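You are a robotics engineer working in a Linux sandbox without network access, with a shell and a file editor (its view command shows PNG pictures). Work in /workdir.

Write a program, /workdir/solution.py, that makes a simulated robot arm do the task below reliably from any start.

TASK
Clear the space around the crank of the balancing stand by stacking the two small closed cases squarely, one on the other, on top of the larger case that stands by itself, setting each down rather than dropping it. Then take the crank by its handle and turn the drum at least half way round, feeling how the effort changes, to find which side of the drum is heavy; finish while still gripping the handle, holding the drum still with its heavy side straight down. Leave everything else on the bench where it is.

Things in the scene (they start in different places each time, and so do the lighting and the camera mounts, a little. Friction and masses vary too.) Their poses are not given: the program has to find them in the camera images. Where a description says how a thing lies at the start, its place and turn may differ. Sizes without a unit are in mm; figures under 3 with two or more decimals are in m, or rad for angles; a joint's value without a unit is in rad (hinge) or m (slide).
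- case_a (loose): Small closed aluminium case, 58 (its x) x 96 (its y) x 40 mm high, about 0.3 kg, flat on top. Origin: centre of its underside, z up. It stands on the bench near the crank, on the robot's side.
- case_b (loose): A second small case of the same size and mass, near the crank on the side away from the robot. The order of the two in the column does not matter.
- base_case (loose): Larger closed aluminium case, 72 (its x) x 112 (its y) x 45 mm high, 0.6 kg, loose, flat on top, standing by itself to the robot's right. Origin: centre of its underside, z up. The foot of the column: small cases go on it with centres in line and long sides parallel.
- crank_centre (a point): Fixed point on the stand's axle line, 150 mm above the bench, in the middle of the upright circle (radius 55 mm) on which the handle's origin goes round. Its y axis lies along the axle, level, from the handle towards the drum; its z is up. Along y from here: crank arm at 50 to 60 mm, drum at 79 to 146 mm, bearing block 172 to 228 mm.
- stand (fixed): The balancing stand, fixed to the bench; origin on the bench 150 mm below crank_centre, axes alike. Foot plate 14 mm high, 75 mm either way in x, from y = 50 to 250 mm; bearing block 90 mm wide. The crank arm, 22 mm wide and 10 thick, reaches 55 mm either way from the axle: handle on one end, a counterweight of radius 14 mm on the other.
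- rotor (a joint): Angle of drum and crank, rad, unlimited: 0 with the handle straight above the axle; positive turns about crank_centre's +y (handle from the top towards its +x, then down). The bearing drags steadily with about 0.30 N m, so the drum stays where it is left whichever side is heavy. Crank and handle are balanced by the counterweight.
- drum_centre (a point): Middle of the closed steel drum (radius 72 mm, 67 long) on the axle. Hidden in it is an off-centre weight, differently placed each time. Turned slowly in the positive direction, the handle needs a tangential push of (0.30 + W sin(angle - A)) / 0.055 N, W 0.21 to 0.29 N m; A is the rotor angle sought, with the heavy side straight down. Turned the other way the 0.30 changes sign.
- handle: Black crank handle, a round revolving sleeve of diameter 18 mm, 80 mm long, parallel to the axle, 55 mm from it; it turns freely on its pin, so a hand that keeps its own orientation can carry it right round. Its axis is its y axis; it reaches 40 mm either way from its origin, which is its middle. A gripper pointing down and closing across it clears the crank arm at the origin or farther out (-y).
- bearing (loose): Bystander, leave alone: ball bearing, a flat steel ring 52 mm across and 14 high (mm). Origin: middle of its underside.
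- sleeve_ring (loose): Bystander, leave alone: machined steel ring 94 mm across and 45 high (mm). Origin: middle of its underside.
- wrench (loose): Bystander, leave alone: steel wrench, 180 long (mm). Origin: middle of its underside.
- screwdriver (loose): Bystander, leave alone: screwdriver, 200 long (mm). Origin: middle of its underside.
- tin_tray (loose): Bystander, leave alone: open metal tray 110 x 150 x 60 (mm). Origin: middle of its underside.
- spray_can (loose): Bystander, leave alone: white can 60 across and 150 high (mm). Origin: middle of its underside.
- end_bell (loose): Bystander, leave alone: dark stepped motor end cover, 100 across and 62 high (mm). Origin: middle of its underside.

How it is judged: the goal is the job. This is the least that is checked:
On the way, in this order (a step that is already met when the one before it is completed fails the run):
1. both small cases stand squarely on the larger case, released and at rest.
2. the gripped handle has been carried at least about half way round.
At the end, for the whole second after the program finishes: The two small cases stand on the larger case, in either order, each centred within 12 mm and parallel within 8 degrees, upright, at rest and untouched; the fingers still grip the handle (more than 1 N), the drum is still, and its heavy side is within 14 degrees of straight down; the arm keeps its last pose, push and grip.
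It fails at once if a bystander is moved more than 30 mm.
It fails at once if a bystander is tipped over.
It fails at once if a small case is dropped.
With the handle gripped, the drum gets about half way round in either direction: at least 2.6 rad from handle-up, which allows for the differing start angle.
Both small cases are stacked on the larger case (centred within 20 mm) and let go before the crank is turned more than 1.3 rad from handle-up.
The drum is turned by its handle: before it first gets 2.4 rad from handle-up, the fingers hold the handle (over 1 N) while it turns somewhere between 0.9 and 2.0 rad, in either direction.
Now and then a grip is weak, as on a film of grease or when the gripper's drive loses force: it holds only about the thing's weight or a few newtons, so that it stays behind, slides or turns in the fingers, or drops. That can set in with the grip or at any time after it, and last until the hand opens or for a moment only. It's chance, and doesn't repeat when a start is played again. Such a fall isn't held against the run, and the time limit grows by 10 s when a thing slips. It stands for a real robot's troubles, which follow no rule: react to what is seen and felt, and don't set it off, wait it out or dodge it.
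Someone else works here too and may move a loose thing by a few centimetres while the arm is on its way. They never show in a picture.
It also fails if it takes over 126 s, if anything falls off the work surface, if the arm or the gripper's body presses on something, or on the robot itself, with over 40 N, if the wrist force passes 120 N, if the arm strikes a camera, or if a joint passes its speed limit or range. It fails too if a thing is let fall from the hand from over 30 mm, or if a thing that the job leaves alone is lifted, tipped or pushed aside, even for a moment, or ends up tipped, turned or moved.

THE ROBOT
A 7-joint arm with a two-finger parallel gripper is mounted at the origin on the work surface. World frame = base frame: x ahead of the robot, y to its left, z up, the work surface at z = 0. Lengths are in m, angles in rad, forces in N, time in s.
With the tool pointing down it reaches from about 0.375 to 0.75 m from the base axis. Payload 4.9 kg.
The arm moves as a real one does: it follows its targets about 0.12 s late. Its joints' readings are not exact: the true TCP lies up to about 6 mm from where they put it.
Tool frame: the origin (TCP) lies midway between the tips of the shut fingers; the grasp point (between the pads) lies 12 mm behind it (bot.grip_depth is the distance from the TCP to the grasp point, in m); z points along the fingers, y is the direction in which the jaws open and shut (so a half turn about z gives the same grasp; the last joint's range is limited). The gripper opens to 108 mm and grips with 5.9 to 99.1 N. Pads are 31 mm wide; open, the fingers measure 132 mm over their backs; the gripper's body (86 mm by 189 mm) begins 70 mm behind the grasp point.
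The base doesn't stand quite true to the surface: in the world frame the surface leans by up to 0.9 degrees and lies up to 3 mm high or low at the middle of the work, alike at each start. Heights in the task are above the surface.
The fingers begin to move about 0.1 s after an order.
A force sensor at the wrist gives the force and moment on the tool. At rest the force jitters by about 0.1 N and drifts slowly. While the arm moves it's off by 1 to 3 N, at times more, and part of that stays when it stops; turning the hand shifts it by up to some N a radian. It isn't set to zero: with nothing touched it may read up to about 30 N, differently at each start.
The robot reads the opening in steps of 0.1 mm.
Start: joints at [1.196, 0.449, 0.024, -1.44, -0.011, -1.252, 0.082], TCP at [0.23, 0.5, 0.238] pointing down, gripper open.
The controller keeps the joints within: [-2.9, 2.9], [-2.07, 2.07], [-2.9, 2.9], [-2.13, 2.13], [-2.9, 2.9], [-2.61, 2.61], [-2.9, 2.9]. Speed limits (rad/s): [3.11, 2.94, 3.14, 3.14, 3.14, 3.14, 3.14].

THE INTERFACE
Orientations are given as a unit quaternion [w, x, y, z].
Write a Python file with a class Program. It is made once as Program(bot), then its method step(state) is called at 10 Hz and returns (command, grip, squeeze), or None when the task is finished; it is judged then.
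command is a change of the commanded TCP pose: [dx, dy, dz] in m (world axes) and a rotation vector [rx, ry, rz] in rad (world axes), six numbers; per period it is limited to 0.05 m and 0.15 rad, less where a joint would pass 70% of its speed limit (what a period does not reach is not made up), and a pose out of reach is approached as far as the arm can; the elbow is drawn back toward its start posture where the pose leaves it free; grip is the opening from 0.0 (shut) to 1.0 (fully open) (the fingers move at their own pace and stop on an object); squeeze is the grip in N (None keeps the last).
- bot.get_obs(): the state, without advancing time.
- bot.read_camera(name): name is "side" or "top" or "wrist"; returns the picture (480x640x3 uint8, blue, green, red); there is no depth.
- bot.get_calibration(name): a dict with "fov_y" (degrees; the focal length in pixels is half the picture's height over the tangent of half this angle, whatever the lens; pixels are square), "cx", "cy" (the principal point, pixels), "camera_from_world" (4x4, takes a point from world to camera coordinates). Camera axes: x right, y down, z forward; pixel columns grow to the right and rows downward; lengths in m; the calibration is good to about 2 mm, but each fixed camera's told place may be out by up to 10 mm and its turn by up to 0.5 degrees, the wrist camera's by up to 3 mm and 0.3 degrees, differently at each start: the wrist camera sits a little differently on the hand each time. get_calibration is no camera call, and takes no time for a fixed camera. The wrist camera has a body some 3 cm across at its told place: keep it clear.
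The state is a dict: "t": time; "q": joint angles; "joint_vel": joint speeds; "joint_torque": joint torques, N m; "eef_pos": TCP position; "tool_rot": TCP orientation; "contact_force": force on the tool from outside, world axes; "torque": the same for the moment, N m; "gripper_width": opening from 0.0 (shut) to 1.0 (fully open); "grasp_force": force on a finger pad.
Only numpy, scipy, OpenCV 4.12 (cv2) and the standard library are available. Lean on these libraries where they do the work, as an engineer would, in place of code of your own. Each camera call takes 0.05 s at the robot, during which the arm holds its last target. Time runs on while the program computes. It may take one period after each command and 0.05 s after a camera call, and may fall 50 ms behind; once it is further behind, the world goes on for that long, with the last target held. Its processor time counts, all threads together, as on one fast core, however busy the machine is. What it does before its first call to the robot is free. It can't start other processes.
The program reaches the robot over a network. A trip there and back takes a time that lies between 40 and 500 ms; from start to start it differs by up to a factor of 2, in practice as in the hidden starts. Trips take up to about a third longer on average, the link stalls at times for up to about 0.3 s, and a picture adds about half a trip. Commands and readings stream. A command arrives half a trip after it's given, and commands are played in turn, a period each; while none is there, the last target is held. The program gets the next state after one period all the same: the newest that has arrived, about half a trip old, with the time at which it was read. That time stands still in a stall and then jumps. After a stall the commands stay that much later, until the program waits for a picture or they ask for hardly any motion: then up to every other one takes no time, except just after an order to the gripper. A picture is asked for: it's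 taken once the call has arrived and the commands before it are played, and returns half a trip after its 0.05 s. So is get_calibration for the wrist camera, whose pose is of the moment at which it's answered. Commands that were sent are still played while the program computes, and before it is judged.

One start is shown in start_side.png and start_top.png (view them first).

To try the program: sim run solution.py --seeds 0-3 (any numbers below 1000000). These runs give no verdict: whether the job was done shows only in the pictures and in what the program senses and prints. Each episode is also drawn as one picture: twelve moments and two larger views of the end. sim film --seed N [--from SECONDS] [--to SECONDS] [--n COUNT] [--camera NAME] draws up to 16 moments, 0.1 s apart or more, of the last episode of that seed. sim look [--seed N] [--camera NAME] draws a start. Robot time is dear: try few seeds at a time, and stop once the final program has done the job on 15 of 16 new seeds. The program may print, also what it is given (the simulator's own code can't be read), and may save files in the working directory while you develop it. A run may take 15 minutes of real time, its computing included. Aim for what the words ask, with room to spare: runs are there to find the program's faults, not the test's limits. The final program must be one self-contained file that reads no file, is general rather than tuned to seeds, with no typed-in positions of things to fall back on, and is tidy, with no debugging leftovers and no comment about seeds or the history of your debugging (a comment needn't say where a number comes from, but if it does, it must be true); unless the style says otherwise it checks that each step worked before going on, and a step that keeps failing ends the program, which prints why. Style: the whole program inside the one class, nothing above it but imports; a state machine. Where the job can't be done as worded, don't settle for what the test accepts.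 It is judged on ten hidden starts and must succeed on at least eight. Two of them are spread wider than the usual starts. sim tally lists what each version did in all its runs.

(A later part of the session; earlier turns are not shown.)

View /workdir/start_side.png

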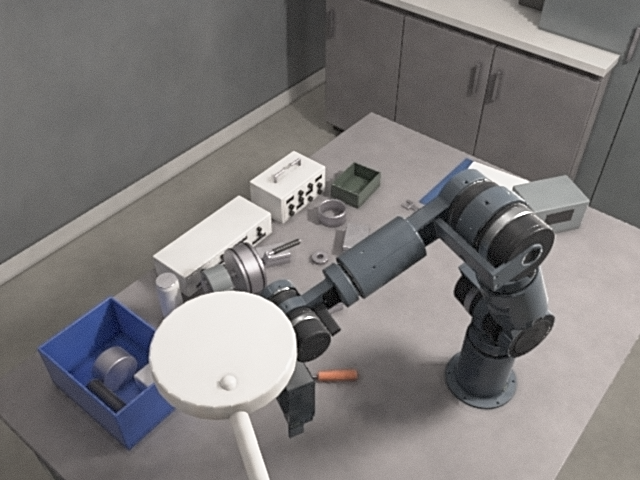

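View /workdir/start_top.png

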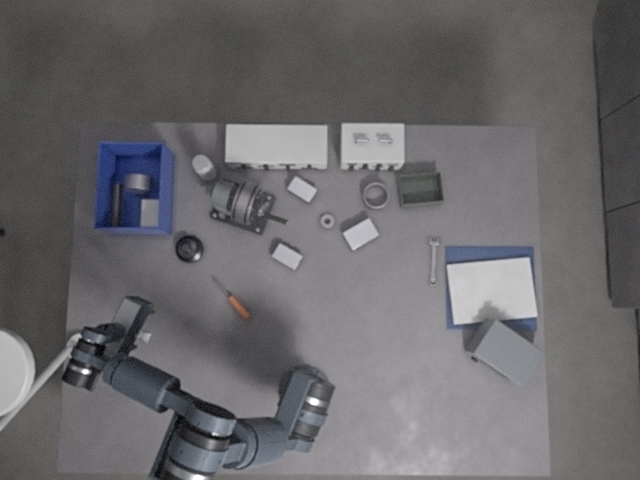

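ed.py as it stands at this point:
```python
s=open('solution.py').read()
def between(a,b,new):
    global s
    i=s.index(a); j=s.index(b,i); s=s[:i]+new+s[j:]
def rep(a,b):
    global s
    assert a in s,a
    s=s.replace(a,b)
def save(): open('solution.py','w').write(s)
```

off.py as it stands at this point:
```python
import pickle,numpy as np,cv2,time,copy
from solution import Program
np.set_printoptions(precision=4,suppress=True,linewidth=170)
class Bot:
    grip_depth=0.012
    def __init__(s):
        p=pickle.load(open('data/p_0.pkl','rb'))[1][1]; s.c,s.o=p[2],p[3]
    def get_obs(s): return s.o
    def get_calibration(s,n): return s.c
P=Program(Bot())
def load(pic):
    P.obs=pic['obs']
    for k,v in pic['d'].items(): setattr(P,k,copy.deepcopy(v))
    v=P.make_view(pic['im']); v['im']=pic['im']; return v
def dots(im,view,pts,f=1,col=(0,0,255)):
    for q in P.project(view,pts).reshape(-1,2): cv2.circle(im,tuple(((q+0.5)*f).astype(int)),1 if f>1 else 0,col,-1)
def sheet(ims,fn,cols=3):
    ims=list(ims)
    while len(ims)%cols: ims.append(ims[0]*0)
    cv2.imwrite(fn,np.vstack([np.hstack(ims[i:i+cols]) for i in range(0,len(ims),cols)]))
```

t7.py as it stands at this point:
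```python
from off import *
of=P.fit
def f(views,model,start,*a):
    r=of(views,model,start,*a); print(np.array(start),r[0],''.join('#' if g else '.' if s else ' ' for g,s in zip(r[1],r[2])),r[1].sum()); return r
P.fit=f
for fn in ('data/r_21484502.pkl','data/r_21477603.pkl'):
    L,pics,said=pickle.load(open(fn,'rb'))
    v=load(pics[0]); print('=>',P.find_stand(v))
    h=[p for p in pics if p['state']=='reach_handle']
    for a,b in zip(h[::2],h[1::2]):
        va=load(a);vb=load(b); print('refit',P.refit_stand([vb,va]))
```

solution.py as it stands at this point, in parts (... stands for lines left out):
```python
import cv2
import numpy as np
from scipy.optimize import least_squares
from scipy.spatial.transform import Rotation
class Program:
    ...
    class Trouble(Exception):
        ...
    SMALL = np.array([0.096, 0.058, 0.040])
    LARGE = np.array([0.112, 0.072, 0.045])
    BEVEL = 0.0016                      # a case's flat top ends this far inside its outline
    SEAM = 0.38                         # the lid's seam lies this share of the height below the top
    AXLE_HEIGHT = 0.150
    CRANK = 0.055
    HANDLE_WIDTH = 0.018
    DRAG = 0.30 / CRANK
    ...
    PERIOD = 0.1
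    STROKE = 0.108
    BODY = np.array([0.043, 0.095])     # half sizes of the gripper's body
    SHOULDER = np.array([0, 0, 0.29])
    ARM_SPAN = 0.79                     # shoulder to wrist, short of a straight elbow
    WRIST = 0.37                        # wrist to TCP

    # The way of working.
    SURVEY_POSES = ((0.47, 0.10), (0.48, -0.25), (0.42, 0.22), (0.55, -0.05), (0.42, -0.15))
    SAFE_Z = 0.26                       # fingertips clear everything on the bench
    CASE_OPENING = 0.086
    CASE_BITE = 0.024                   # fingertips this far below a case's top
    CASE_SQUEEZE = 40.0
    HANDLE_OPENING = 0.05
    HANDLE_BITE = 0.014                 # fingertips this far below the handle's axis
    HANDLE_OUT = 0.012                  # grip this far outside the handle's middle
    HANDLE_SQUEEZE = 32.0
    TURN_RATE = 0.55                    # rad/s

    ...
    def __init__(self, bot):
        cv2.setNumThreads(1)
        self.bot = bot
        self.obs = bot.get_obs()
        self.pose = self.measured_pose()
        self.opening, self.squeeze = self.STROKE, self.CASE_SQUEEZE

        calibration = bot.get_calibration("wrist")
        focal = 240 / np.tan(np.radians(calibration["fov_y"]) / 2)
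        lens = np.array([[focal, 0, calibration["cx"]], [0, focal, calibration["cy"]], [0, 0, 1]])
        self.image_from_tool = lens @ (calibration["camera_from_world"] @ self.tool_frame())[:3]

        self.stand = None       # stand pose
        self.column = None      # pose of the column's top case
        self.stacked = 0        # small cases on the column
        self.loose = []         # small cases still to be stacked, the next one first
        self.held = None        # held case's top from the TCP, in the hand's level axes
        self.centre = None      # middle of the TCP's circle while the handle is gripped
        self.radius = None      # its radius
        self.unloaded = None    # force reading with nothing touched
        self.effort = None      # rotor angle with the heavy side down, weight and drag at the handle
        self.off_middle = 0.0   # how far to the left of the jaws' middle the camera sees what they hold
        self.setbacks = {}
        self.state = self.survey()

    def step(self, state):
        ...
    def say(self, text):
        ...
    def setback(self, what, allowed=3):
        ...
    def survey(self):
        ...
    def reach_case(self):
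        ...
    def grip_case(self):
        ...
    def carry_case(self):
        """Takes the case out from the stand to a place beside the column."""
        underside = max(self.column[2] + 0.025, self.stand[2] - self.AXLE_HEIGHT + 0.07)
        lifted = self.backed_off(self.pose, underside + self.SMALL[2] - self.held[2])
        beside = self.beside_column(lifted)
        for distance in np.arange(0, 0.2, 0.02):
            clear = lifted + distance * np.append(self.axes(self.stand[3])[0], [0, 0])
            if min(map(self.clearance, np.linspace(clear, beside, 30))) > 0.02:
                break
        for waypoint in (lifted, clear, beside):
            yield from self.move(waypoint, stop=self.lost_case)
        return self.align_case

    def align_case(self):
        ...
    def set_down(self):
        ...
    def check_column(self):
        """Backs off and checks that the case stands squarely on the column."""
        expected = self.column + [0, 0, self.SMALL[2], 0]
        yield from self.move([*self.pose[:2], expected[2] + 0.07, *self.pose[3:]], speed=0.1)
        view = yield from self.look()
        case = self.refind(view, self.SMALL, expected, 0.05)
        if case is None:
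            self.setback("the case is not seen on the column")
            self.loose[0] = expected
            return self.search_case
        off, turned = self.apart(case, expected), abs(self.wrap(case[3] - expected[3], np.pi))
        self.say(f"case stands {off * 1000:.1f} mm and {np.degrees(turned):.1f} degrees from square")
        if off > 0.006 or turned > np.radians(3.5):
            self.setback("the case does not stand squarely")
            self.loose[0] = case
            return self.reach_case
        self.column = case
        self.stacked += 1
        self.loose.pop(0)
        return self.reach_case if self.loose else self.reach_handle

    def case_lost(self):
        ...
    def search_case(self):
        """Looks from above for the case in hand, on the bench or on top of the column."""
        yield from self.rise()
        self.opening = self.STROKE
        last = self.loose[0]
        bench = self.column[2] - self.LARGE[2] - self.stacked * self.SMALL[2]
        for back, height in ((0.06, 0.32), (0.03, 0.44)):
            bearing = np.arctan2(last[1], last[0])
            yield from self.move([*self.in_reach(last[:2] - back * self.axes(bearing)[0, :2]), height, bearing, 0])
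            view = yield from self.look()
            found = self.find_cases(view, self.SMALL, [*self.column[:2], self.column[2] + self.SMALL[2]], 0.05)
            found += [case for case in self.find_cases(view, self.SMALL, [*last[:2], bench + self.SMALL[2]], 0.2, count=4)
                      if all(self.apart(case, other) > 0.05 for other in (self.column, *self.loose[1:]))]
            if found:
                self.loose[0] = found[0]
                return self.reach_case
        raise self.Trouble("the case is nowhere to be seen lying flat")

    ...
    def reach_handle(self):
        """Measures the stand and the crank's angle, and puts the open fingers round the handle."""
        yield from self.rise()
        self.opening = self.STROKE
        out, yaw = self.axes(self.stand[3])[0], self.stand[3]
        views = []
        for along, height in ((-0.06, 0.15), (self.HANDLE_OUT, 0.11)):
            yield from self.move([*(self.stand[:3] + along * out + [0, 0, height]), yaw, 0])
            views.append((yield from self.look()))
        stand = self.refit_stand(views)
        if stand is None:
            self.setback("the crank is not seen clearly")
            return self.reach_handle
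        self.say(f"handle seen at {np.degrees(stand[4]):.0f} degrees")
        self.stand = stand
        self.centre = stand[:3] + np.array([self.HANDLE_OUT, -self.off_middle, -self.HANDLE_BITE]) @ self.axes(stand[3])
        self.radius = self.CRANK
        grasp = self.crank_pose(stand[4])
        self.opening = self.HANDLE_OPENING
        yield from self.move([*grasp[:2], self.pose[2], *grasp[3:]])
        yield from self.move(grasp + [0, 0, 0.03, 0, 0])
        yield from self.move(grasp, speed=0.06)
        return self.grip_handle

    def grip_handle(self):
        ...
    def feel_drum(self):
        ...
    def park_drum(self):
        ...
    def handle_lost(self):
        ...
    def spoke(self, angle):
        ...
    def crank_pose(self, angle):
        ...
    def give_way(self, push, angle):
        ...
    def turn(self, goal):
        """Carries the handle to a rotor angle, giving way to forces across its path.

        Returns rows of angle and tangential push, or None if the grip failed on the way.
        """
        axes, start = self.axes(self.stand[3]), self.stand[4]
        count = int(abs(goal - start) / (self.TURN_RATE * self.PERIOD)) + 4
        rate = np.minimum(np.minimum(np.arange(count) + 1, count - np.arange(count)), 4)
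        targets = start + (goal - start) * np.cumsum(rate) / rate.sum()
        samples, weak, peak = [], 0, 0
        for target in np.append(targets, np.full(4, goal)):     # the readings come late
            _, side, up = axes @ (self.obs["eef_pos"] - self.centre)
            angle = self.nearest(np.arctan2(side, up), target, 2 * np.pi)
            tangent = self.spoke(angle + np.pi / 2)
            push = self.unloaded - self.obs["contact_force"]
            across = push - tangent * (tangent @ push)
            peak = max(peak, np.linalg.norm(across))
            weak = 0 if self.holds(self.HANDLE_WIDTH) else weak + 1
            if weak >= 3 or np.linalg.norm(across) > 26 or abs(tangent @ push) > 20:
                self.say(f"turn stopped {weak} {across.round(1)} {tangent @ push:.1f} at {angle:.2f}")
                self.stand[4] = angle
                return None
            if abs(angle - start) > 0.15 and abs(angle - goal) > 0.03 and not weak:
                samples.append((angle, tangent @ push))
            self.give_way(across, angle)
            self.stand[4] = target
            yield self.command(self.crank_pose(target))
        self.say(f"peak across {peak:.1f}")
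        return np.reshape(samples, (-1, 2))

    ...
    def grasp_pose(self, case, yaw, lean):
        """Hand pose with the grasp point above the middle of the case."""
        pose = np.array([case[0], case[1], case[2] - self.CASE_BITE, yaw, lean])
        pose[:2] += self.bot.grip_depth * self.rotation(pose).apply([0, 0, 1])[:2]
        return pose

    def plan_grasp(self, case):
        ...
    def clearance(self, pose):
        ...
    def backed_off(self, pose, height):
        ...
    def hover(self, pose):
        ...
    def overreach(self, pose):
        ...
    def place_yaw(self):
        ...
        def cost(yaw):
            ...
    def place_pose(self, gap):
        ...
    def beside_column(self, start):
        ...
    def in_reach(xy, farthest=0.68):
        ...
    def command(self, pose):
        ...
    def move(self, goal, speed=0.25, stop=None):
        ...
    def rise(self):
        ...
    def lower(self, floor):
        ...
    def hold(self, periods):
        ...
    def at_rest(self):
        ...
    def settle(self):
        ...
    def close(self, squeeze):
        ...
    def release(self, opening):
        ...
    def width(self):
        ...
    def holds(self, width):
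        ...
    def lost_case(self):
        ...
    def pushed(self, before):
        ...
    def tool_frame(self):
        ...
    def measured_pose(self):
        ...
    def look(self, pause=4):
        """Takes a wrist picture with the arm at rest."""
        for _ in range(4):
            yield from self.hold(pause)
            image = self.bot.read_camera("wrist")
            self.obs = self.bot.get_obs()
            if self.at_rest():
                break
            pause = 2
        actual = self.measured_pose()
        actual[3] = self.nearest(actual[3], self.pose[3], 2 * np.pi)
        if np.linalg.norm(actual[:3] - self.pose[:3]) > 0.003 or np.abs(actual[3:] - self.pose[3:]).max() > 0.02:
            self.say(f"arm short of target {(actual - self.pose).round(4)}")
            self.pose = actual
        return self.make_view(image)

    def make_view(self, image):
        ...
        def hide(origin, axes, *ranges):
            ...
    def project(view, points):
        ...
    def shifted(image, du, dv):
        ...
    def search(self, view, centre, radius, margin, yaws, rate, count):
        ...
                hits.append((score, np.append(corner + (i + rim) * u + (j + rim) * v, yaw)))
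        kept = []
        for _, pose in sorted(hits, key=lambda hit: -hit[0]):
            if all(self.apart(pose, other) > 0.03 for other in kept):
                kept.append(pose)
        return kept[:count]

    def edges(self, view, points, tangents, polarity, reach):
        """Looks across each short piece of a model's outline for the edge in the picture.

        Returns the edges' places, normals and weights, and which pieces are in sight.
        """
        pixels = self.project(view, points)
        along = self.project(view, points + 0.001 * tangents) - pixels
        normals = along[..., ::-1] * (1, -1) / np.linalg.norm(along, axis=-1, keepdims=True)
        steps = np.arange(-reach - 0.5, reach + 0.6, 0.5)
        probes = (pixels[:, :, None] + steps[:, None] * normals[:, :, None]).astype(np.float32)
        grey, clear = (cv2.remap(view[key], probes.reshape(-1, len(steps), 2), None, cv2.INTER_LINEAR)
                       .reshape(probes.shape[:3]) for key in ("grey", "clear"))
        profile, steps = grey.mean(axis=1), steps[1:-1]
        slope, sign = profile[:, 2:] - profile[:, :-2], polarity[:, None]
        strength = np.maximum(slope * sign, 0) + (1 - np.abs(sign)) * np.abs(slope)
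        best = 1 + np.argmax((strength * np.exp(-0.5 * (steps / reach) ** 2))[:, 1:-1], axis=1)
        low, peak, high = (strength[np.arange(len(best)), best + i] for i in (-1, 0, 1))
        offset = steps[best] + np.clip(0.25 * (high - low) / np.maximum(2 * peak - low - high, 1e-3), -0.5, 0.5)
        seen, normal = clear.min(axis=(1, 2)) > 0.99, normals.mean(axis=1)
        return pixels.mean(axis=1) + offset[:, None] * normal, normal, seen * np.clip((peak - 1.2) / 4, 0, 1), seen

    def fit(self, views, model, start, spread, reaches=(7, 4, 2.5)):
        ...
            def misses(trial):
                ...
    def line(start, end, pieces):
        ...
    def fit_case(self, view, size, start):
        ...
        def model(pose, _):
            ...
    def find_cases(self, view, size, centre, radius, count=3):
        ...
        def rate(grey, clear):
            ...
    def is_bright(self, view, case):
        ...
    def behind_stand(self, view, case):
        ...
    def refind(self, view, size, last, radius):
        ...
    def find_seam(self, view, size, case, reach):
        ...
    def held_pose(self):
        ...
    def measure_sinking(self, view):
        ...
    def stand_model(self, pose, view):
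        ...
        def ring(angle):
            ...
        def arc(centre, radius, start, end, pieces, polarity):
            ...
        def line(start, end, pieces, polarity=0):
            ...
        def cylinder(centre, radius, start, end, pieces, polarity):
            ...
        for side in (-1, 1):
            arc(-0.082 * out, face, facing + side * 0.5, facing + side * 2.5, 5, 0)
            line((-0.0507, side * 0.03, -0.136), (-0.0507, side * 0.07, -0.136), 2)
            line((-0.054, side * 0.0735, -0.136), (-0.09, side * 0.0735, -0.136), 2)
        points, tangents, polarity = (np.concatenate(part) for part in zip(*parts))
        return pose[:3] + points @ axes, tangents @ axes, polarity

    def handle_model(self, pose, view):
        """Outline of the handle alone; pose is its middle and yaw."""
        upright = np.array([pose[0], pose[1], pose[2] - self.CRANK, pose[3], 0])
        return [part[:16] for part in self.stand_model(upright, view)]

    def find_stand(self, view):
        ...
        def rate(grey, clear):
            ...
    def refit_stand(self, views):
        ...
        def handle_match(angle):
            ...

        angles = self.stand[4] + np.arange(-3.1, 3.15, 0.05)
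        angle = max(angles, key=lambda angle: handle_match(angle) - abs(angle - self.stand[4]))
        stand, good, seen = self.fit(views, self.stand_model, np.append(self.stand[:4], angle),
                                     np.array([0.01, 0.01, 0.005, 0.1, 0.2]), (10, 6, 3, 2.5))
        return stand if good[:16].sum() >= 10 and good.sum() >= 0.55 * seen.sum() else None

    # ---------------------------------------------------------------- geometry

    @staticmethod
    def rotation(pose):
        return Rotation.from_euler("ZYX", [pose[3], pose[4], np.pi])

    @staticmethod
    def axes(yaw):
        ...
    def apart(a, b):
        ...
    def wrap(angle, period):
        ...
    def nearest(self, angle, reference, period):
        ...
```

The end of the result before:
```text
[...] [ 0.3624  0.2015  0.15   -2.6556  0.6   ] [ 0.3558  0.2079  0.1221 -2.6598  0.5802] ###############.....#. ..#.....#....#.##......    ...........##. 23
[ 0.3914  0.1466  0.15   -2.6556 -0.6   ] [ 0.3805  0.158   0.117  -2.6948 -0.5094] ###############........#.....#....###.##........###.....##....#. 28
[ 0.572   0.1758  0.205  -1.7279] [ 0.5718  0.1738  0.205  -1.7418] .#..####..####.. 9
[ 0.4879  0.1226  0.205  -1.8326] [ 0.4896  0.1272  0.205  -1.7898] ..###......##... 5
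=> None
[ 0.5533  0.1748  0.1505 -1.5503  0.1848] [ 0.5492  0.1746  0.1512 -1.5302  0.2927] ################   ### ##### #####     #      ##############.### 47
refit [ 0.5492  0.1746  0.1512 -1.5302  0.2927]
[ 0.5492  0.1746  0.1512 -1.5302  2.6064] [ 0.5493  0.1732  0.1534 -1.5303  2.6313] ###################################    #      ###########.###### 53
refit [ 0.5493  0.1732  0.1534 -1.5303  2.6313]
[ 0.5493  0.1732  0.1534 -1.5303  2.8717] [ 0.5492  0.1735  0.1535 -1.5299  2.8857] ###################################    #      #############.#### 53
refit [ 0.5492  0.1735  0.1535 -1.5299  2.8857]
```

```bash
cd /workdir; python3 - <<'E'
from ed import *
between("    def handle_model","    # ---------------------------------------------------------------- geometry",'''    def drum_model(self, pose, view):
        """Outline of the stand without the handle; the pose needs no rotor angle."""
        return [part[16:] for part in self.stand_model(np.append(pose[:4], 0), view)]

    def find_stand(self, view):
        """Looks for the drum's two bands with a dark bar before them, and fits the stand there."""
        def rate(grey, clear):
            grey = np.log(grey + 20)
            slope = cv2.blur(np.tanh(cv2.Sobel(grey, cv2.CV_32F, 0, 1, scale=1.2)), (37, 2))
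            bar = np.minimum(self.shifted(slope, 0, 4.5), -self.shifted(slope, 0, -3.5))
            smooth = cv2.blur(grey, (1, 19))
            band = cv2.dilate(np.minimum(self.shifted(smooth, -3, 0), self.shifted(smooth, 3, 0)) - smooth, np.ones((1, 3)))
            bands = np.minimum(self.shifted(band, -47, 0), self.shifted(band, -68, 0))
            return (0.5 * cv2.dilate(bar, np.ones((11, 5))) + np.tanh(bands / 0.3)) * cv2.blur(clear, (31, 9))

        centre = [*view["eye"][:2], self.AXLE_HEIGHT + 0.065]
        spots = self.search(view, centre, 0.2, 0.15, np.radians(np.arange(-165, -10, 6)), rate, 5)
        _, start = max((self.scan_drum(view, spot - [0, 0, 0.065, 0]) for spot in spots), key=lambda scan: scan[0])
        return self.fit_stand([view], np.append(start, 0), 0.9)

    def scan_drum(self, view, start):
        """Tries the drum's outline on a grid of poses round one; returns the best score and pose."""
        points, tangents, polarity = self.drum_model(start, view)
        normals = self.normals(view, points, tangents)[:, ::2].reshape(-1, 2)
        points, sign = points[:, ::2].reshape(-1, 3), np.repeat(polarity, 3)
        grey = cv2.GaussianBlur(view["grey"], (0, 0), 1)
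        slopes = np.dstack([cv2.Sobel(grey, cv2.CV_32F, i, 1 - i, scale=0.125) * view["clear"] for i in (1, 0)])
        slopes /= np.linalg.norm(slopes, axis=2, keepdims=True) + 3
        axes = self.axes(start[3])
        pivot = start[:3] - 0.11 * axes[0]
        grid = np.meshgrid(np.arange(-0.015, 0.016, 0.0025), np.arange(-0.048, 0.049, 0.003), [0])
        places = pivot + np.stack(grid, axis=-1).reshape(-1, 3) @ axes
        trials = []
        for turn in np.radians(np.arange(-18, 19, 3)):
            pixels = self.project(view, places[:, None] + (points - pivot) @ self.axes(turn))
            du, dv = np.moveaxis(cv2.remap(slopes, pixels.astype(np.float32), None, cv2.INTER_LINEAR), 2, 0)
            across, along = du * normals[:, 0] + dv * normals[:, 1], dv * normals[:, 0] - du * normals[:, 1]
            scores = (np.where(sign == 0, np.abs(across), sign * across) - np.abs(along)).mean(axis=1)
            middle = places[scores.argmax()] + (start[:3] - pivot) @ self.axes(turn)
            trials.append((scores.max(), np.append(middle, start[3] + turn)))
        return max(trials, key=lambda trial: trial[0])

    def fit_stand(self, views, start, sweep):
        """Fits the drum, then the handle within a sweep of angles; None if the last view disagrees."""
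        drum, _, _ = self.fit(views, self.drum_model, start[:4], np.array([0.01, 0.01, 0.004, 0.1]), (7, 4))

        def handle_match(angle):
            outlines = ([part[:16] for part in self.stand_model(np.append(drum, angle), view)] for view in views)
            return sum(self.edges(view, *outline, 2.5)[2].sum() for view, outline in zip(views, outlines))

        angles = start[4] + np.arange(-sweep, sweep, 0.04)
        angle = max(angles, key=lambda angle: handle_match(angle) - abs(angle - start[4]))
        stand, good, seen = self.fit(views, self.stand_model, np.append(drum, angle),
                                     np.array([0.01, 0.01, 0.004, 0.1, 0.2]), (5, 3, 2.5))
        return stand if good[:16].sum() >= 10 and good[16:].sum() >= max(26, 0.72 * seen[16:].sum()) else None

''')
between("        along = self.project(view, points + 0.001","        steps = np.arange(-reach","        normals = self.normals(view, points, tangents)\n")
rep("    def edges(self",'''    def normals(self, view, points, tangents):
        """Directions in the picture square to a model's outline."""
        along = self.project(view, points + 0.001 * tangents) - self.project(view, points)
        return along[..., ::-1] * (1, -1) / np.linalg.norm(along, axis=-1, keepdims=True)

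    def edges(self''')
between("        views = []\n","        if stand is None:\n            self.setback(\"the crank",'''        views = []
        for along, height in ((-0.06, 0.15), (self.HANDLE_OUT, 0.11)):
            yield from self.move([*(self.stand[:3] + along * out + [0, 0, height]), yaw, 0])
            views.insert(0, (yield from self.look()))
        _, start = self.scan_drum(views[-1], self.stand[:4])
        stand = self.fit_stand(views, np.append(start, self.stand[4]), np.pi)
''')
save()
E
cat > t7.py <<'E'
from off import *
import glob,sys
of=P.fit; os_=P.scan_drum; log=[]
def f(views,model,start,*a):
    r=of(views,model,start,*a); f.s=''.join('#' if g else '.' if s else ' ' for g,s in zip(r[1],r[2]))+' %d/%d'%(r[1][16:].sum(),r[2][16:].sum()); f.p=r[0]; return r
def sc(v,s):
    r=os_(v,s); log.append(round(float(r[0]),2)); return r
P.fit=f; P.scan_drum=sc
for fn in sorted(glob.glob(sys.argv[1])):
    L,pics,said=pickle.load(open(fn,'rb'))
    for p in pics:
      if p['state']=='survey' and p['obs']['eef_pos'][1]>-0.1:
        v=load(p); log.clear(); t=time.time(); s=P.find_stand(v); print(fn[-12:-4],s is not None,f.p,f.s,log,'%.2f'%(time.time()-t))
    h=[p for p in pics if p['state']=='reach_handle']
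    for a,b in zip(h[::2],h[1::2]):
        va=load(a);vb=load(b); t=time.time(); _,st=P.scan_drum(va,P.stand[:4]); s=P.fit_stand([vb,va],np.append(st,P.stand[4]),np.pi); print('   refit',s is not None,f.p,f.s,'%.2f'%(time.time()-t))
E
python3 t7.py 'data/r_214[4-9]*'
```

```text
21444014 True [ 0.4978  0.1627  0.1545 -1.1107 -0.4601] ##################################   ###   ###########.#######.. 39/42 [0.43, -0.02, -0.01, -0.02, -0.01] 0.41
   refit True [ 0.502   0.1631  0.1538 -1.1133 -0.4557] ###################################    ##     ###############..# 37/39 0.31
21458973 True [ 0.5798  0.1064  0.1534 -1.7517 -0.0111] ##############################################################.# 47/48 [0.51, 0.49, -0.05, 0.02, -0.03] 0.37
   refit True [ 0.5831  0.1072  0.1533 -1.7498 -0.0304] ###################################    #      .##.############## 36/38 0.30
21459210 True [ 0.5652  0.054   0.1561 -1.6201 -0.2094] ##################.##########################################.## 46/48 [0.5, 0.54, 0.17, 0.51, 0.07] 0.38
   refit True [ 0.5687  0.0547  0.1543 -1.6197 -0.2204] ###################################    #      ####...#########.. 33/38 0.29
21459230 True [ 0.5704  0.1087  0.1537 -1.257   0.0018] #################################################.############## 47/48 [0.53, 0.51, 0.51, 0.05, 0.06] 0.37
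   refit True [ 0.5727  0.113   0.1534 -1.2559  0.0056] ###################################           #####.############ 36/37 0.29
21459640 True [ 0.4878  0.108   0.1565 -0.8538  0.4357] ############################################################.### 47/48 [0.54, 0.55, 0.01, -0.01, -0.0] 0.36
   refit True [ 0.4892  0.1098  0.1545 -0.8532  0.4244] ###################################    ##     ######.#######.### 37/39 0.28
21477603 True [ 0.5501  0.1735  0.1545 -1.5324  0.3031] ############################################################..## 46/48 [0.45, 0.02, 0.04, 0.07, -0.02] 0.36
21477603 True [ 0.5494  0.1743  0.1528 -1.5296  0.302 ] #################################################.############## 47/48 [0.49, 0.47, 0.17, 0.52, -0.0] 0.37
21477603 False [ 0.5488  0.1384  0.148  -1.5852  0.126 ] #.########.......#.###......#..###########  ###.#.#......#.....# 23/46 [-0.0, 0.1, 0.07, -0.01, -0.02] 0.38
   refit True [ 0.5492  0.1747  0.1512 -1.5304  0.2932] ################   ### ##### #####     #      ##############.### 31/32 0.29
   refit True [ 0.5492  0.1732  0.1534 -1.5298  2.6297] ###################################    #      ################## 38/38 0.30
   refit True [ 0.5492  0.1735  0.1535 -1.5299  2.886 ] ###################################    #      #############.#### 37/38 0.29
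21482935 True [ 0.5907 -0.0051  0.155  -1.8491 -0.125 ] ###################  ################## ##### ###.#####.###.#..# 39/44 [0.49, 0.48, 0.48, 0.01, -0.0] 0.38
   refit True [ 0.5964 -0.0039  0.156  -1.8491 -0.1474] ###################################           ###########.##..## 34/37 0.29
21483249 True [ 0.5688  0.1031  0.1555 -1.3024 -0.0426] #################################################....#######.### 43/48 [0.56, 0.56, 0.57, 0.05, -0.02] 0.36
   refit True [ 0.5725  0.1055  0.1553 -1.3001 -0.0455] ####################.##############    #      ###.#######.###### 35/38 0.29
21484502 True [ 0.5494 -0.0096  0.156  -1.6091  0.457 ] #####################.########################.################# 46/48 [0.51, 0.46, 0.47, 0.39, -0.01] 0.37
   refit False [ 0.553  -0.0076  0.1549 -1.6033  0.4343] ################   ###  ####  ####            .  #.##..##.###### 22/27 0.30
   refit False [ 0.5511 -0.008   0.1572 -1.6083  1.4278] ################   #.#  ####  ####     #      #   .###.######### 24/27 0.31
   refit True [ 0.5525 -0.0079  0.1556 -1.6057  2.8004] ################   #.# ##### #####     #      ####.############# 30/32 0.27
```

```bash
cd /workdir; python3 - <<'E'
from ed import *
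rep("max(26, 0.72","max(20, 0.72")
rep("((-0.06, 0.15), (self.HANDLE_OUT, 0.11))","((-0.075, 0.15), (self.HANDLE_OUT, 0.11))")
rep('''            self.setback("the crank is not seen clearly")
''','''            self.setback("the crank is not seen clearly")
            if score > 0.3:
                self.stand[:2] = start[:2]
''')
rep("        _, start = self.scan_drum(views[-1]","        score, start = self.scan_drum(views[-1]")
rep('''            self.say(f"arm short of target {(actual - self.pose).round(4)}")
            self.pose = actual''','''            self.pose = actual      # the arm fell short: go on from where it is''')
rep('''                self.say(f"turn stopped {weak} {across.round(1)} {tangent @ push:.1f} at {angle:.2f}")
''','''                self.say(f"turn stopped: grip {self.obs['grasp_force']:.0f} N, push {np.linalg.norm(push):.0f} N")
''')
rep('''        self.say(f"peak across {peak:.1f}")
''','')
rep('''            peak = max(peak, np.linalg.norm(across))
''','')
rep("samples, weak, peak = [], 0, 0","samples, weak = [], 0")
rep("self.AXLE_HEIGHT + 0.07)","self.AXLE_HEIGHT + 0.075)")
rep("case[2] - self.CASE_BITE","case[2] - self.bite")
rep("    CASE_SQUEEZE =","    FALLEN_BITE = 0.018                 # less for a fallen case: low things may lie beside it\n    CASE_SQUEEZE =")
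rep("        self.held = None  ","        self.bite = self.CASE_BITE\n        self.held = None  ")
rep("                self.loose[0] = found[0]\n","                self.loose[0], self.bite = found[0], self.FALLEN_BITE\n")
rep("        self.column = case\n        self.stacked += 1","        self.column, self.bite = case, self.CASE_BITE\n        self.stacked += 1")
save()
E
cat solution.py | sed -n 1,480p
```

```text
import cv2
import numpy as np
from scipy.optimize import least_squares
from scipy.spatial.transform import Rotation


class Program:
    """Stacks the two small cases on the larger one, then turns the drum heavy side down.

    A state machine: each state is a generator that yields one arm command per period and
    returns the next state.

    Hand pose:  x, y, z, yaw, lean (about the jaw axis, the wrist leaning to the camera's side).
    Case pose:  x, y, z of the middle of its top, yaw of its long side.
    Stand pose: x, y, z of the crank centre, yaw of the axle (drum to handle), rotor angle.
    """

    class Trouble(Exception):
        """The job cannot go on; carries the reason."""

    # The things, in m and N.
    SMALL = np.array([0.096, 0.058, 0.040])
    LARGE = np.array([0.112, 0.072, 0.045])
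    BEVEL = 0.0016                      # a case's flat top ends this far inside its outline
    SEAM = 0.38                         # the lid's seam lies this share of the height below the top
    AXLE_HEIGHT = 0.150
    CRANK = 0.055
    HANDLE_WIDTH = 0.018
    DRAG = 0.30 / CRANK

    # The robot.
    PERIOD = 0.1
    STROKE = 0.108
    BODY = np.array([0.043, 0.095])     # half sizes of the gripper's body
    SHOULDER = np.array([0, 0, 0.29])
    ARM_SPAN = 0.79                     # shoulder to wrist, short of a straight elbow
    WRIST = 0.37                        # wrist to TCP

    # The way of working.
    SURVEY_POSES = ((0.47, 0.10), (0.48, -0.25), (0.42, 0.22), (0.55, -0.05), (0.42, -0.15))
    SAFE_Z = 0.26                       # fingertips clear everything on the bench
    CASE_OPENING = 0.086
    CASE_BITE = 0.024                   # fingertips this far below a case's top
    FALLEN_BITE = 0.018                 # less for a fallen case: low things may lie beside it
    CASE_SQUEEZE = 40.0
    HANDLE_OPENING = 0.05
    HANDLE_BITE = 0.014                 # fingertips this far below the handle's axis
    HANDLE_OUT = 0.012                  # grip this far outside the handle's middle
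    HANDLE_SQUEEZE = 32.0
    TURN_RATE = 0.55                    # rad/s

    # ---------------------------------------------------------------- state machine

    def __init__(self, bot):
        cv2.setNumThreads(1)
        self.bot = bot
        self.obs = bot.get_obs()
        self.pose = self.measured_pose()
        self.opening, self.squeeze = self.STROKE, self.CASE_SQUEEZE

        calibration = bot.get_calibration("wrist")
        focal = 240 / np.tan(np.radians(calibration["fov_y"]) / 2)
        lens = np.array([[focal, 0, calibration["cx"]], [0, focal, calibration["cy"]], [0, 0, 1]])
        self.image_from_tool = lens @ (calibration["camera_from_world"] @ self.tool_frame())[:3]

        self.stand = None       # stand pose
        self.column = None      # pose of the column's top case
        self.stacked = 0        # small cases on the column
        self.loose = []         # small cases still to be stacked, the next one first
        self.bite = self.CASE_BITE
        self.held = None        # held case's top from the TCP, in the hand's level axes
        self.centre = None      # middle of the TCP's circle while the handle is gripped
        self.radius = None      # its radius
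        self.unloaded = None    # force reading with nothing touched
        self.effort = None      # rotor angle with the heavy side down, weight and drag at the handle
        self.off_middle = 0.0   # how far to the left of the jaws' middle the camera sees what they hold
        self.setbacks = {}
        self.state = self.survey()

    def step(self, state):
        self.obs = state
        while self.state is not None:
            try:
                return next(self.state), self.opening / self.STROKE, self.squeeze
            except StopIteration as done:
                self.state = done.value() if done.value else None
            except self.Trouble as trouble:
                self.say(f"giving up: {trouble}")
                self.state = None
        return None

    def say(self, text):
        print(f"{self.obs['t']:6.1f} s  {text}")

    def setback(self, what, allowed=3):
        """Notes a failed step, and ends the program if it keeps failing."""
        self.setbacks[what] = self.setbacks.get(what, 0) + 1
        if self.setbacks[what] > allowed:
            raise self.Trouble(f"{what}, {self.setbacks[what]} times")
        self.say(f"{what}; trying again")

    # ---------------------------------------------------------------- states: the cases

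    def survey(self):
        """Looks over the bench until the stand and the three cases are found."""
        small = {}      # one on either side of the axle
        for x, y in self.SURVEY_POSES:
            yield from self.move([x, y, 0.46, 0, 0], speed=0.3)
            view = yield from self.look()
            if self.stand is None:
                self.stand = self.find_stand(view)
            if self.stand is None:
                continue
            if len(small) < 2:
                for case in self.find_cases(view, self.SMALL, [*self.stand[:2], self.SMALL[2]], 0.22, count=5):
                    small.setdefault((self.axes(self.stand[3])[1] @ (case[:3] - self.stand[:3])) > 0, case)
            if self.column is None and y < 0:
                found = self.find_cases(view, self.LARGE, [*view["eye"][:2], self.LARGE[2]], 0.30, count=4)
                self.column = next((case for case in found if all(self.apart(case, other) > 0.06 for other in small.values())), None)
            if self.column is not None and len(small) == 2:
                self.loose = [small[False], small[True]]
                self.say(f"found stand {self.stand.round(3)}, larger case {self.column.round(3)}, "
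                         f"small cases {self.loose[0].round(3)} {self.loose[1].round(3)}")
                return self.reach_case
        raise self.Trouble("the stand and the three cases were not all found")

    def reach_case(self):
        """Comes down to just above the next case, following it if it has been moved."""
        yield from self.rise()
        self.opening = self.CASE_OPENING
        yield from self.move(self.hover(self.plan_grasp(self.loose[0])))
        for attempt in range(5):
            view = yield from self.look()
            last, case = self.loose[0], self.refind(view, self.SMALL, self.loose[0], 0.07)
            if case is None:
                self.setback("the case is not where it was last seen")
                return self.search_case
            self.loose[0] = case
            moved = self.apart(case, last) > 0.01 or abs(self.wrap(case[3] - last[3], np.pi)) > 0.1
            if moved:
                self.say(f"the case lies {self.apart(case, last) * 1000:.0f} mm from where it was")
            elif attempt > 0:
                return self.grip_case
            grasp = self.plan_grasp(case)
            if moved or np.abs(grasp[3:] - self.pose[3:]).max() > 0.1:
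                yield from self.move(self.hover(self.pose))
                yield from self.move(self.hover(grasp))
            yield from self.move(self.backed_off(grasp, case[2] + 0.05))
        raise self.Trouble("the case does not keep still")

    def grip_case(self):
        """Lowers the fingers round the case, grips it and checks that it comes along."""
        case = self.loose[0]
        grasp = self.grasp_pose(case, self.nearest(case[3], self.pose[3], np.pi), self.pose[4])
        yield from self.move(self.backed_off(grasp, case[2] + 0.012))
        view = yield from self.look()
        shift = self.find_seam(view, self.SMALL, case, 0.008)
        if shift is None or abs(shift[1]) > 0.008:
            self.setback("the case is not below the fingers")
            return self.reach_case
        before = self.obs["contact_force"]
        if not (yield from self.move(grasp, speed=0.03, stop=lambda: self.pushed(before) > 10)):
            self.setback("the fingers met something on the way down")
            return self.reach_case
        yield from self.close(self.CASE_SQUEEZE)
        self.held = self.axes(grasp[3]) @ (case[:3] - grasp[:3])
        view = yield from self.look(pause=0)
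        shift = self.find_seam(view, self.SMALL, self.held_pose(), 0.008)
        if shift is not None and self.holds(self.SMALL[1]):
            self.held += shift
            self.off_middle = self.held[1]
            yield from self.move(self.backed_off(grasp, grasp[2] + 0.012), speed=0.03)
            view = yield from self.look()
            if self.measure_sinking(view) < 0.003 and self.holds(self.SMALL[1]):
                return self.carry_case
            yield from self.lower(grasp[2])
        self.setback("the grip on the case does not hold", allowed=4)
        yield from self.release(self.CASE_OPENING)
        return self.reach_case

    def carry_case(self):
        """Takes the case out from the stand to a place beside the column."""
        underside = max(self.column[2] + 0.025, self.stand[2] - self.AXLE_HEIGHT + 0.075)
        lifted = self.backed_off(self.pose, underside + self.SMALL[2] - self.held[2])
        beside = self.beside_column(lifted)
        for distance in np.arange(0, 0.2, 0.02):
            clear = lifted + distance * np.append(self.axes(self.stand[3])[0], [0, 0])
            if min(map(self.clearance, np.linspace(clear, beside, 30))) > 0.02:
                break
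        for waypoint in (lifted, clear, beside):
            yield from self.move(waypoint, stop=self.lost_case)
        return self.align_case

    def align_case(self):
        """Finds the column afresh and brings the case squarely over it."""
        size = self.SMALL if self.stacked else self.LARGE
        view = yield from self.look()
        if self.lost_case():
            return self.case_lost
        askew = self.measure_sinking(view) == np.inf
        column = self.refind(view, size, self.column, 0.07)
        if column is None:
            self.setback("the column is not in sight")
            yield from self.move(self.pose + [0, 0, 0.04, 0, 0], stop=self.lost_case)
            return self.align_case
        if self.apart(column, self.column) > 0.012:
            self.say(f"the column stands {self.apart(column, self.column) * 1000:.0f} mm from where it was")
        self.column = column
        above = self.place_pose(0.028 if askew else 0.017)
        across = np.array([*above[:2], max(self.pose[2], above[2]), *above[3:]])
        for waypoint in (across, above):
            yield from self.move(waypoint, stop=self.lost_case)
        view = yield from self.look()
        if self.lost_case():
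            return self.case_lost
        self.measure_sinking(view)
        shift = self.find_seam(view, size, column, 0.005)
        if shift is None or abs(shift[1]) > 0.01:
            self.setback("the column is not under the case")
            for waypoint in (across, self.beside_column(across)):
                yield from self.move(waypoint, stop=self.lost_case)
            return self.align_case
        self.column[:3] += shift @ self.axes(self.pose[3])
        return self.set_down

    def set_down(self):
        """Lowers the case until the column bears it, and lets go."""
        yield from self.move([*self.place_pose(0)[:2], *self.pose[2:]])
        borne = yield from self.lower(self.place_pose(-0.01)[2])
        if self.lost_case():
            return self.case_lost
        if not borne:
            self.setback("the case found nothing to stand on")
            yield from self.move(self.place_pose(0.025), stop=self.lost_case)
            yield from self.move(self.beside_column(self.pose), stop=self.lost_case)
            return self.align_case
        self.say(f"touched down {(self.pose[2] - self.place_pose(0)[2]) * 1000:+.1f} mm from the height seen")
        yield from self.release(self.SMALL[1] + 0.02)
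        return self.check_column

    def check_column(self):
        """Backs off and checks that the case stands squarely on the column."""
        expected = self.column + [0, 0, self.SMALL[2], 0]
        yield from self.move([*self.pose[:2], expected[2] + 0.07, *self.pose[3:]], speed=0.1)
        view = yield from self.look()
        case = self.refind(view, self.SMALL, expected, 0.05)
        if case is None:
            self.setback("the case is not seen on the column")
            self.loose[0] = expected
            return self.search_case
        off, turned = self.apart(case, expected), abs(self.wrap(case[3] - expected[3], np.pi))
        self.say(f"case stands {off * 1000:.1f} mm and {np.degrees(turned):.1f} degrees from square")
        if off > 0.006 or turned > np.radians(3.5):
            self.setback("the case does not stand squarely")
            self.loose[0] = case
            return self.reach_case
        self.column, self.bite = case, self.CASE_BITE
        self.stacked += 1
        self.loose.pop(0)
        return self.reach_case if self.loose else self.reach_handle

    def case_lost(self):
        """The case has left the fingers: look for it below."""
        self.setback("the case slipped out of the fingers")
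        self.loose[0] = np.array([*self.obs["eef_pos"][:2], self.loose[0][2], self.pose[3]])
        yield from self.release(self.CASE_OPENING)
        return self.check_column if self.apart(self.pose, self.column) < 0.015 else self.search_case

    def search_case(self):
        """Looks from above for the case in hand, on the bench or on top of the column."""
        yield from self.rise()
        self.opening = self.STROKE
        last = self.loose[0]
        bench = self.column[2] - self.LARGE[2] - self.stacked * self.SMALL[2]
        for back, height in ((0.06, 0.32), (0.03, 0.44)):
            bearing = np.arctan2(last[1], last[0])
            yield from self.move([*self.in_reach(last[:2] - back * self.axes(bearing)[0, :2]), height, bearing, 0])
            view = yield from self.look()
            found = self.find_cases(view, self.SMALL, [*self.column[:2], self.column[2] + self.SMALL[2]], 0.05)
            found += [case for case in self.find_cases(view, self.SMALL, [*last[:2], bench + self.SMALL[2]], 0.2, count=4)
                      if all(self.apart(case, other) > 0.05 for other in (self.column, *self.loose[1:]))]
            if found:
                self.loose[0], self.bite = found[0], self.FALLEN_BITE
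                return self.reach_case
        raise self.Trouble("the case is nowhere to be seen lying flat")

    # ---------------------------------------------------------------- states: the crank

    def reach_handle(self):
        """Measures the stand and the crank's angle, and puts the open fingers round the handle."""
        yield from self.rise()
        self.opening = self.STROKE
        out, yaw = self.axes(self.stand[3])[0], self.stand[3]
        views = []
        for along, height in ((-0.075, 0.15), (self.HANDLE_OUT, 0.11)):
            yield from self.move([*(self.stand[:3] + along * out + [0, 0, height]), yaw, 0])
            views.insert(0, (yield from self.look()))
        score, start = self.scan_drum(views[-1], self.stand[:4])
        stand = self.fit_stand(views, np.append(start, self.stand[4]), np.pi)
        if stand is None:
            self.setback("the crank is not seen clearly")
            if score > 0.3:
                self.stand[:2] = start[:2]
            return self.reach_handle
        self.say(f"handle seen at {np.degrees(stand[4]):.0f} degrees")
        self.stand = stand
        self.centre = stand[:3] + np.array([self.HANDLE_OUT, -self.off_middle, -self.HANDLE_BITE]) @ self.axes(stand[3])
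        self.radius = self.CRANK
        grasp = self.crank_pose(stand[4])
        self.opening = self.HANDLE_OPENING
        yield from self.move([*grasp[:2], self.pose[2], *grasp[3:]])
        yield from self.move(grasp + [0, 0, 0.03, 0, 0])
        yield from self.move(grasp, speed=0.06)
        return self.grip_handle

    def grip_handle(self):
        """Takes the force sensor's zero, then grips the handle."""
        yield from self.settle()
        readings = []
        for sway in np.sin(np.linspace(0, 2 * np.pi, 13)):      # in motion, as it will be read
            readings.append(self.obs["contact_force"])
            yield self.command(self.crank_pose(self.stand[4]) + [0, 0, 0.0015 * sway, 0, 0])
        self.unloaded = np.median(readings, axis=0)
        yield from self.close(self.HANDLE_SQUEEZE)
        if not self.holds(self.HANDLE_WIDTH):
            return self.handle_lost
        return self.feel_drum if self.effort is None else self.park_drum

    def feel_drum(self):
        """Turns the drum right round and fits push = drag + weight * sin(angle - heavy)."""
        samples = yield from self.turn(self.stand[4] + 2 * np.pi)
        if samples is None:
            return self.handle_lost
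        angle, push = samples.T
        terms = np.column_stack([np.sin(angle), -np.cos(angle), np.ones(len(angle))])
        result = least_squares(lambda c: terms @ c - push, np.zeros(3), loss="soft_l1", f_scale=0.4)
        a, b, drag = result.x
        heavy, weight, scatter = np.arctan2(b, a), np.hypot(a, b), np.sqrt(np.mean(result.fun ** 2))
        self.say(f"heavy side down at {np.degrees(heavy):.1f} degrees "
                 f"(weight {weight:.2f} N, drag {drag:.2f} N, scatter {scatter:.2f} N)")
        if scatter > 0.9 or not 3 < weight < 6.2 or abs(drag - self.DRAG) > 1.6:
            self.setback("the effort does not follow the angle as it should")
            yield from self.release(self.HANDLE_OPENING)
            return self.reach_handle
        self.effort = (heavy, weight, drag)
        return self.park_drum

    def park_drum(self):
        """Brings the heavy side down, checks by the effort that it is there, and holds it."""
        heavy, weight, drag = self.effort
        goal = self.nearest(heavy, self.stand[4], 2 * np.pi)
        sense = np.copysign(1, goal - self.stand[4])
        if abs(goal - self.stand[4]) < 0.7:         # too short a way to feel anything
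            if (yield from self.turn(goal - 0.7 * sense)) is None:
                return self.handle_lost
        samples = yield from self.turn(goal)
        if samples is None:
            return self.handle_lost
        angle, push = samples[np.abs(samples[:, 0] - goal) < 0.45].T
        error = np.mean(push - sense * drag - weight * np.sin(angle - heavy)) / weight
        self.say(f"by the effort on arriving, the heavy side is {np.degrees(error):+.1f} degrees from straight down")
        if not abs(error) < np.radians(8):
            self.setback("the effort on arriving does not agree")
            self.effort = None
            return self.feel_drum
        for _ in range(12):                         # ease off, so that the drum rests
            self.give_way(self.unloaded - self.obs["contact_force"], goal)
            yield self.command(self.crank_pose(goal))
        yield from self.hold(5)
        if not self.holds(self.HANDLE_WIDTH):
            return self.handle_lost
        self.say("done")
        return None

    def handle_lost(self):
        """The grip has failed or the handle has slid in it: let go and start afresh."""
        self.setback("the grip on the handle does not hold", allowed=4)
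        yield from self.release(self.HANDLE_OPENING)
        return self.reach_handle

    # ---------------------------------------------------------------- turning

    def spoke(self, angle):
        return np.array([0, np.sin(angle), np.cos(angle)]) @ self.axes(self.stand[3])

    def crank_pose(self, angle):
        return np.array([*(self.centre + self.radius * self.spoke(angle)), self.stand[3], 0])

    def give_way(self, push, angle):
        """Shifts the hand's circle and changes its size a little, so as to lessen a push."""
        self.centre -= 5e-6 * push
        self.radius -= 5e-6 * push @ self.spoke(angle)

    def turn(self, goal):
        """Carries the handle to a rotor angle, giving way to forces across its path.

        Returns rows of angle and tangential push, or None if the grip failed on the way.
        """
        axes, start = self.axes(self.stand[3]), self.stand[4]
        count = int(abs(goal - start) / (self.TURN_RATE * self.PERIOD)) + 4
        rate = np.minimum(np.minimum(np.arange(count) + 1, count - np.arange(count)), 4)
        targets = start + (goal - start) * np.cumsum(rate) / rate.sum()
        samples, weak = [], 0
        for target in np.append(targets, np.full(4, goal)):     # the readings come late
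            _, side, up = axes @ (self.obs["eef_pos"] - self.centre)
            angle = self.nearest(np.arctan2(side, up), target, 2 * np.pi)
            tangent = self.spoke(angle + np.pi / 2)
            push = self.unloaded - self.obs["contact_force"]
            across = push - tangent * (tangent @ push)
            weak = 0 if self.holds(self.HANDLE_WIDTH) else weak + 1
            if weak >= 3 or np.linalg.norm(across) > 26 or abs(tangent @ push) > 20:
                self.say(f"turn stopped: grip {self.obs['grasp_force']:.0f} N, push {np.linalg.norm(push):.0f} N")
                self.stand[4] = angle
                return None
            if abs(angle - start) > 0.15 and abs(angle - goal) > 0.03 and not weak:
                samples.append((angle, tangent @ push))
            self.give_way(across, angle)
            self.stand[4] = target
            yield self.command(self.crank_pose(target))
        return np.reshape(samples, (-1, 2))

    # ---------------------------------------------------------------- planning

    def grasp_pose(self, case, yaw, lean):
        """Hand pose with the grasp point above the middle of the case."""
        pose = np.array([case[0], case[1], case[2] - self.bite, yaw, lean])
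        pose[:2] += self.bot.grip_depth * self.rotation(pose).apply([0, 0, 1])[:2]
        return pose

    def plan_grasp(self, case):
        """The least leaning grasp whose way in keeps the gripper's body off the stand."""
        yaw = self.nearest(case[3], self.stand[3], np.pi)
        bearing = np.arctan2(case[1], case[0])
        options = [self.grasp_pose(case, option, lean)
                   for option in (yaw, self.nearest(yaw + np.pi, bearing, 2 * np.pi)) if abs(option - bearing) < 2.65
                   for lean in np.radians([10, 15, 20, 25, 30])]
        best = max(options, key=lambda pose: min(self.clearance(pose), 0.015))
        if self.clearance(best) < 0.003:
            raise self.Trouble("the case lies too close to the stand to be gripped")
        return best

    def clearance(self, pose):
        """Gap between the stand and the gripper's body as it comes in along the fingers."""
        angle = np.linspace(0, 2 * np.pi, 24)
        circle = np.column_stack([0 * angle, np.sin(angle), np.cos(angle)])
        handle = self.CRANK * np.array([0, np.sin(self.stand[4]), np.cos(self.stand[4])])
        parts = [handle + 0.009 * circle + [u, 0, 0] for u in np.linspace(-0.05, 0.045, 6)]
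        parts += [0.072 * circle + [u, 0, 0] for u in (-0.079, -0.11, -0.146)]
        parts += [s * handle + 0.014 * circle + [-0.045, 0, 0] for s in (-1, 0, 1)]
        points = self.stand[:3] + np.concatenate(parts) @ self.axes(self.stand[3])
        local = self.rotation(pose).inv().apply(points - pose[:3])
        return (np.abs(local[:, :2]) - self.BODY).max(axis=1).min()

    def backed_off(self, pose, height):
        """The pose drawn back along the fingers until the TCP is at a height."""
        fingers = self.rotation(pose).apply([0, 0, 1])
        return np.append(pose[:3] + fingers * (height - pose[2]) / fingers[2], pose[3:])

    def hover(self, pose):
        """The pose drawn back along the fingers, as far up towards the safe height as the arm reaches."""
        options = [self.backed_off(pose, self.SAFE_Z - drop) for drop in np.arange(0, 0.081, 0.02)]
        return min(options, key=self.overreach)

    def overreach(self, pose):
        """How much farther from the shoulder a pose needs the wrist than the arm spans."""
        wrist = pose[:3] - self.WRIST * self.rotation(pose).apply([0, 0, 1])
        return max(np.linalg.norm(wrist - self.SHOULDER) - self.ARM_SPAN, 0)

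    def place_yaw(self):
        """The hand's yaw at the column: the nearest way round that the arm and its last joint allow."""
        bearing = np.arctan2(self.column[1], self.column[0])

        def cost(yaw):
            pose = np.array([*self.column[:2], self.column[2] + 0.045, yaw, self.pose[4]])
            return abs(yaw - self.pose[3]) + 300 * self.overreach(pose) + 20 * max(abs(yaw - bearing) - 2.6, 0)

        return min(self.nearest(self.column[3], bearing, np.pi) + np.array([-np.pi, 0, np.pi]), key=cost)

    def place_pose(self, gap):
        """Hand pose with the held case square over the column, a gap above it."""
```

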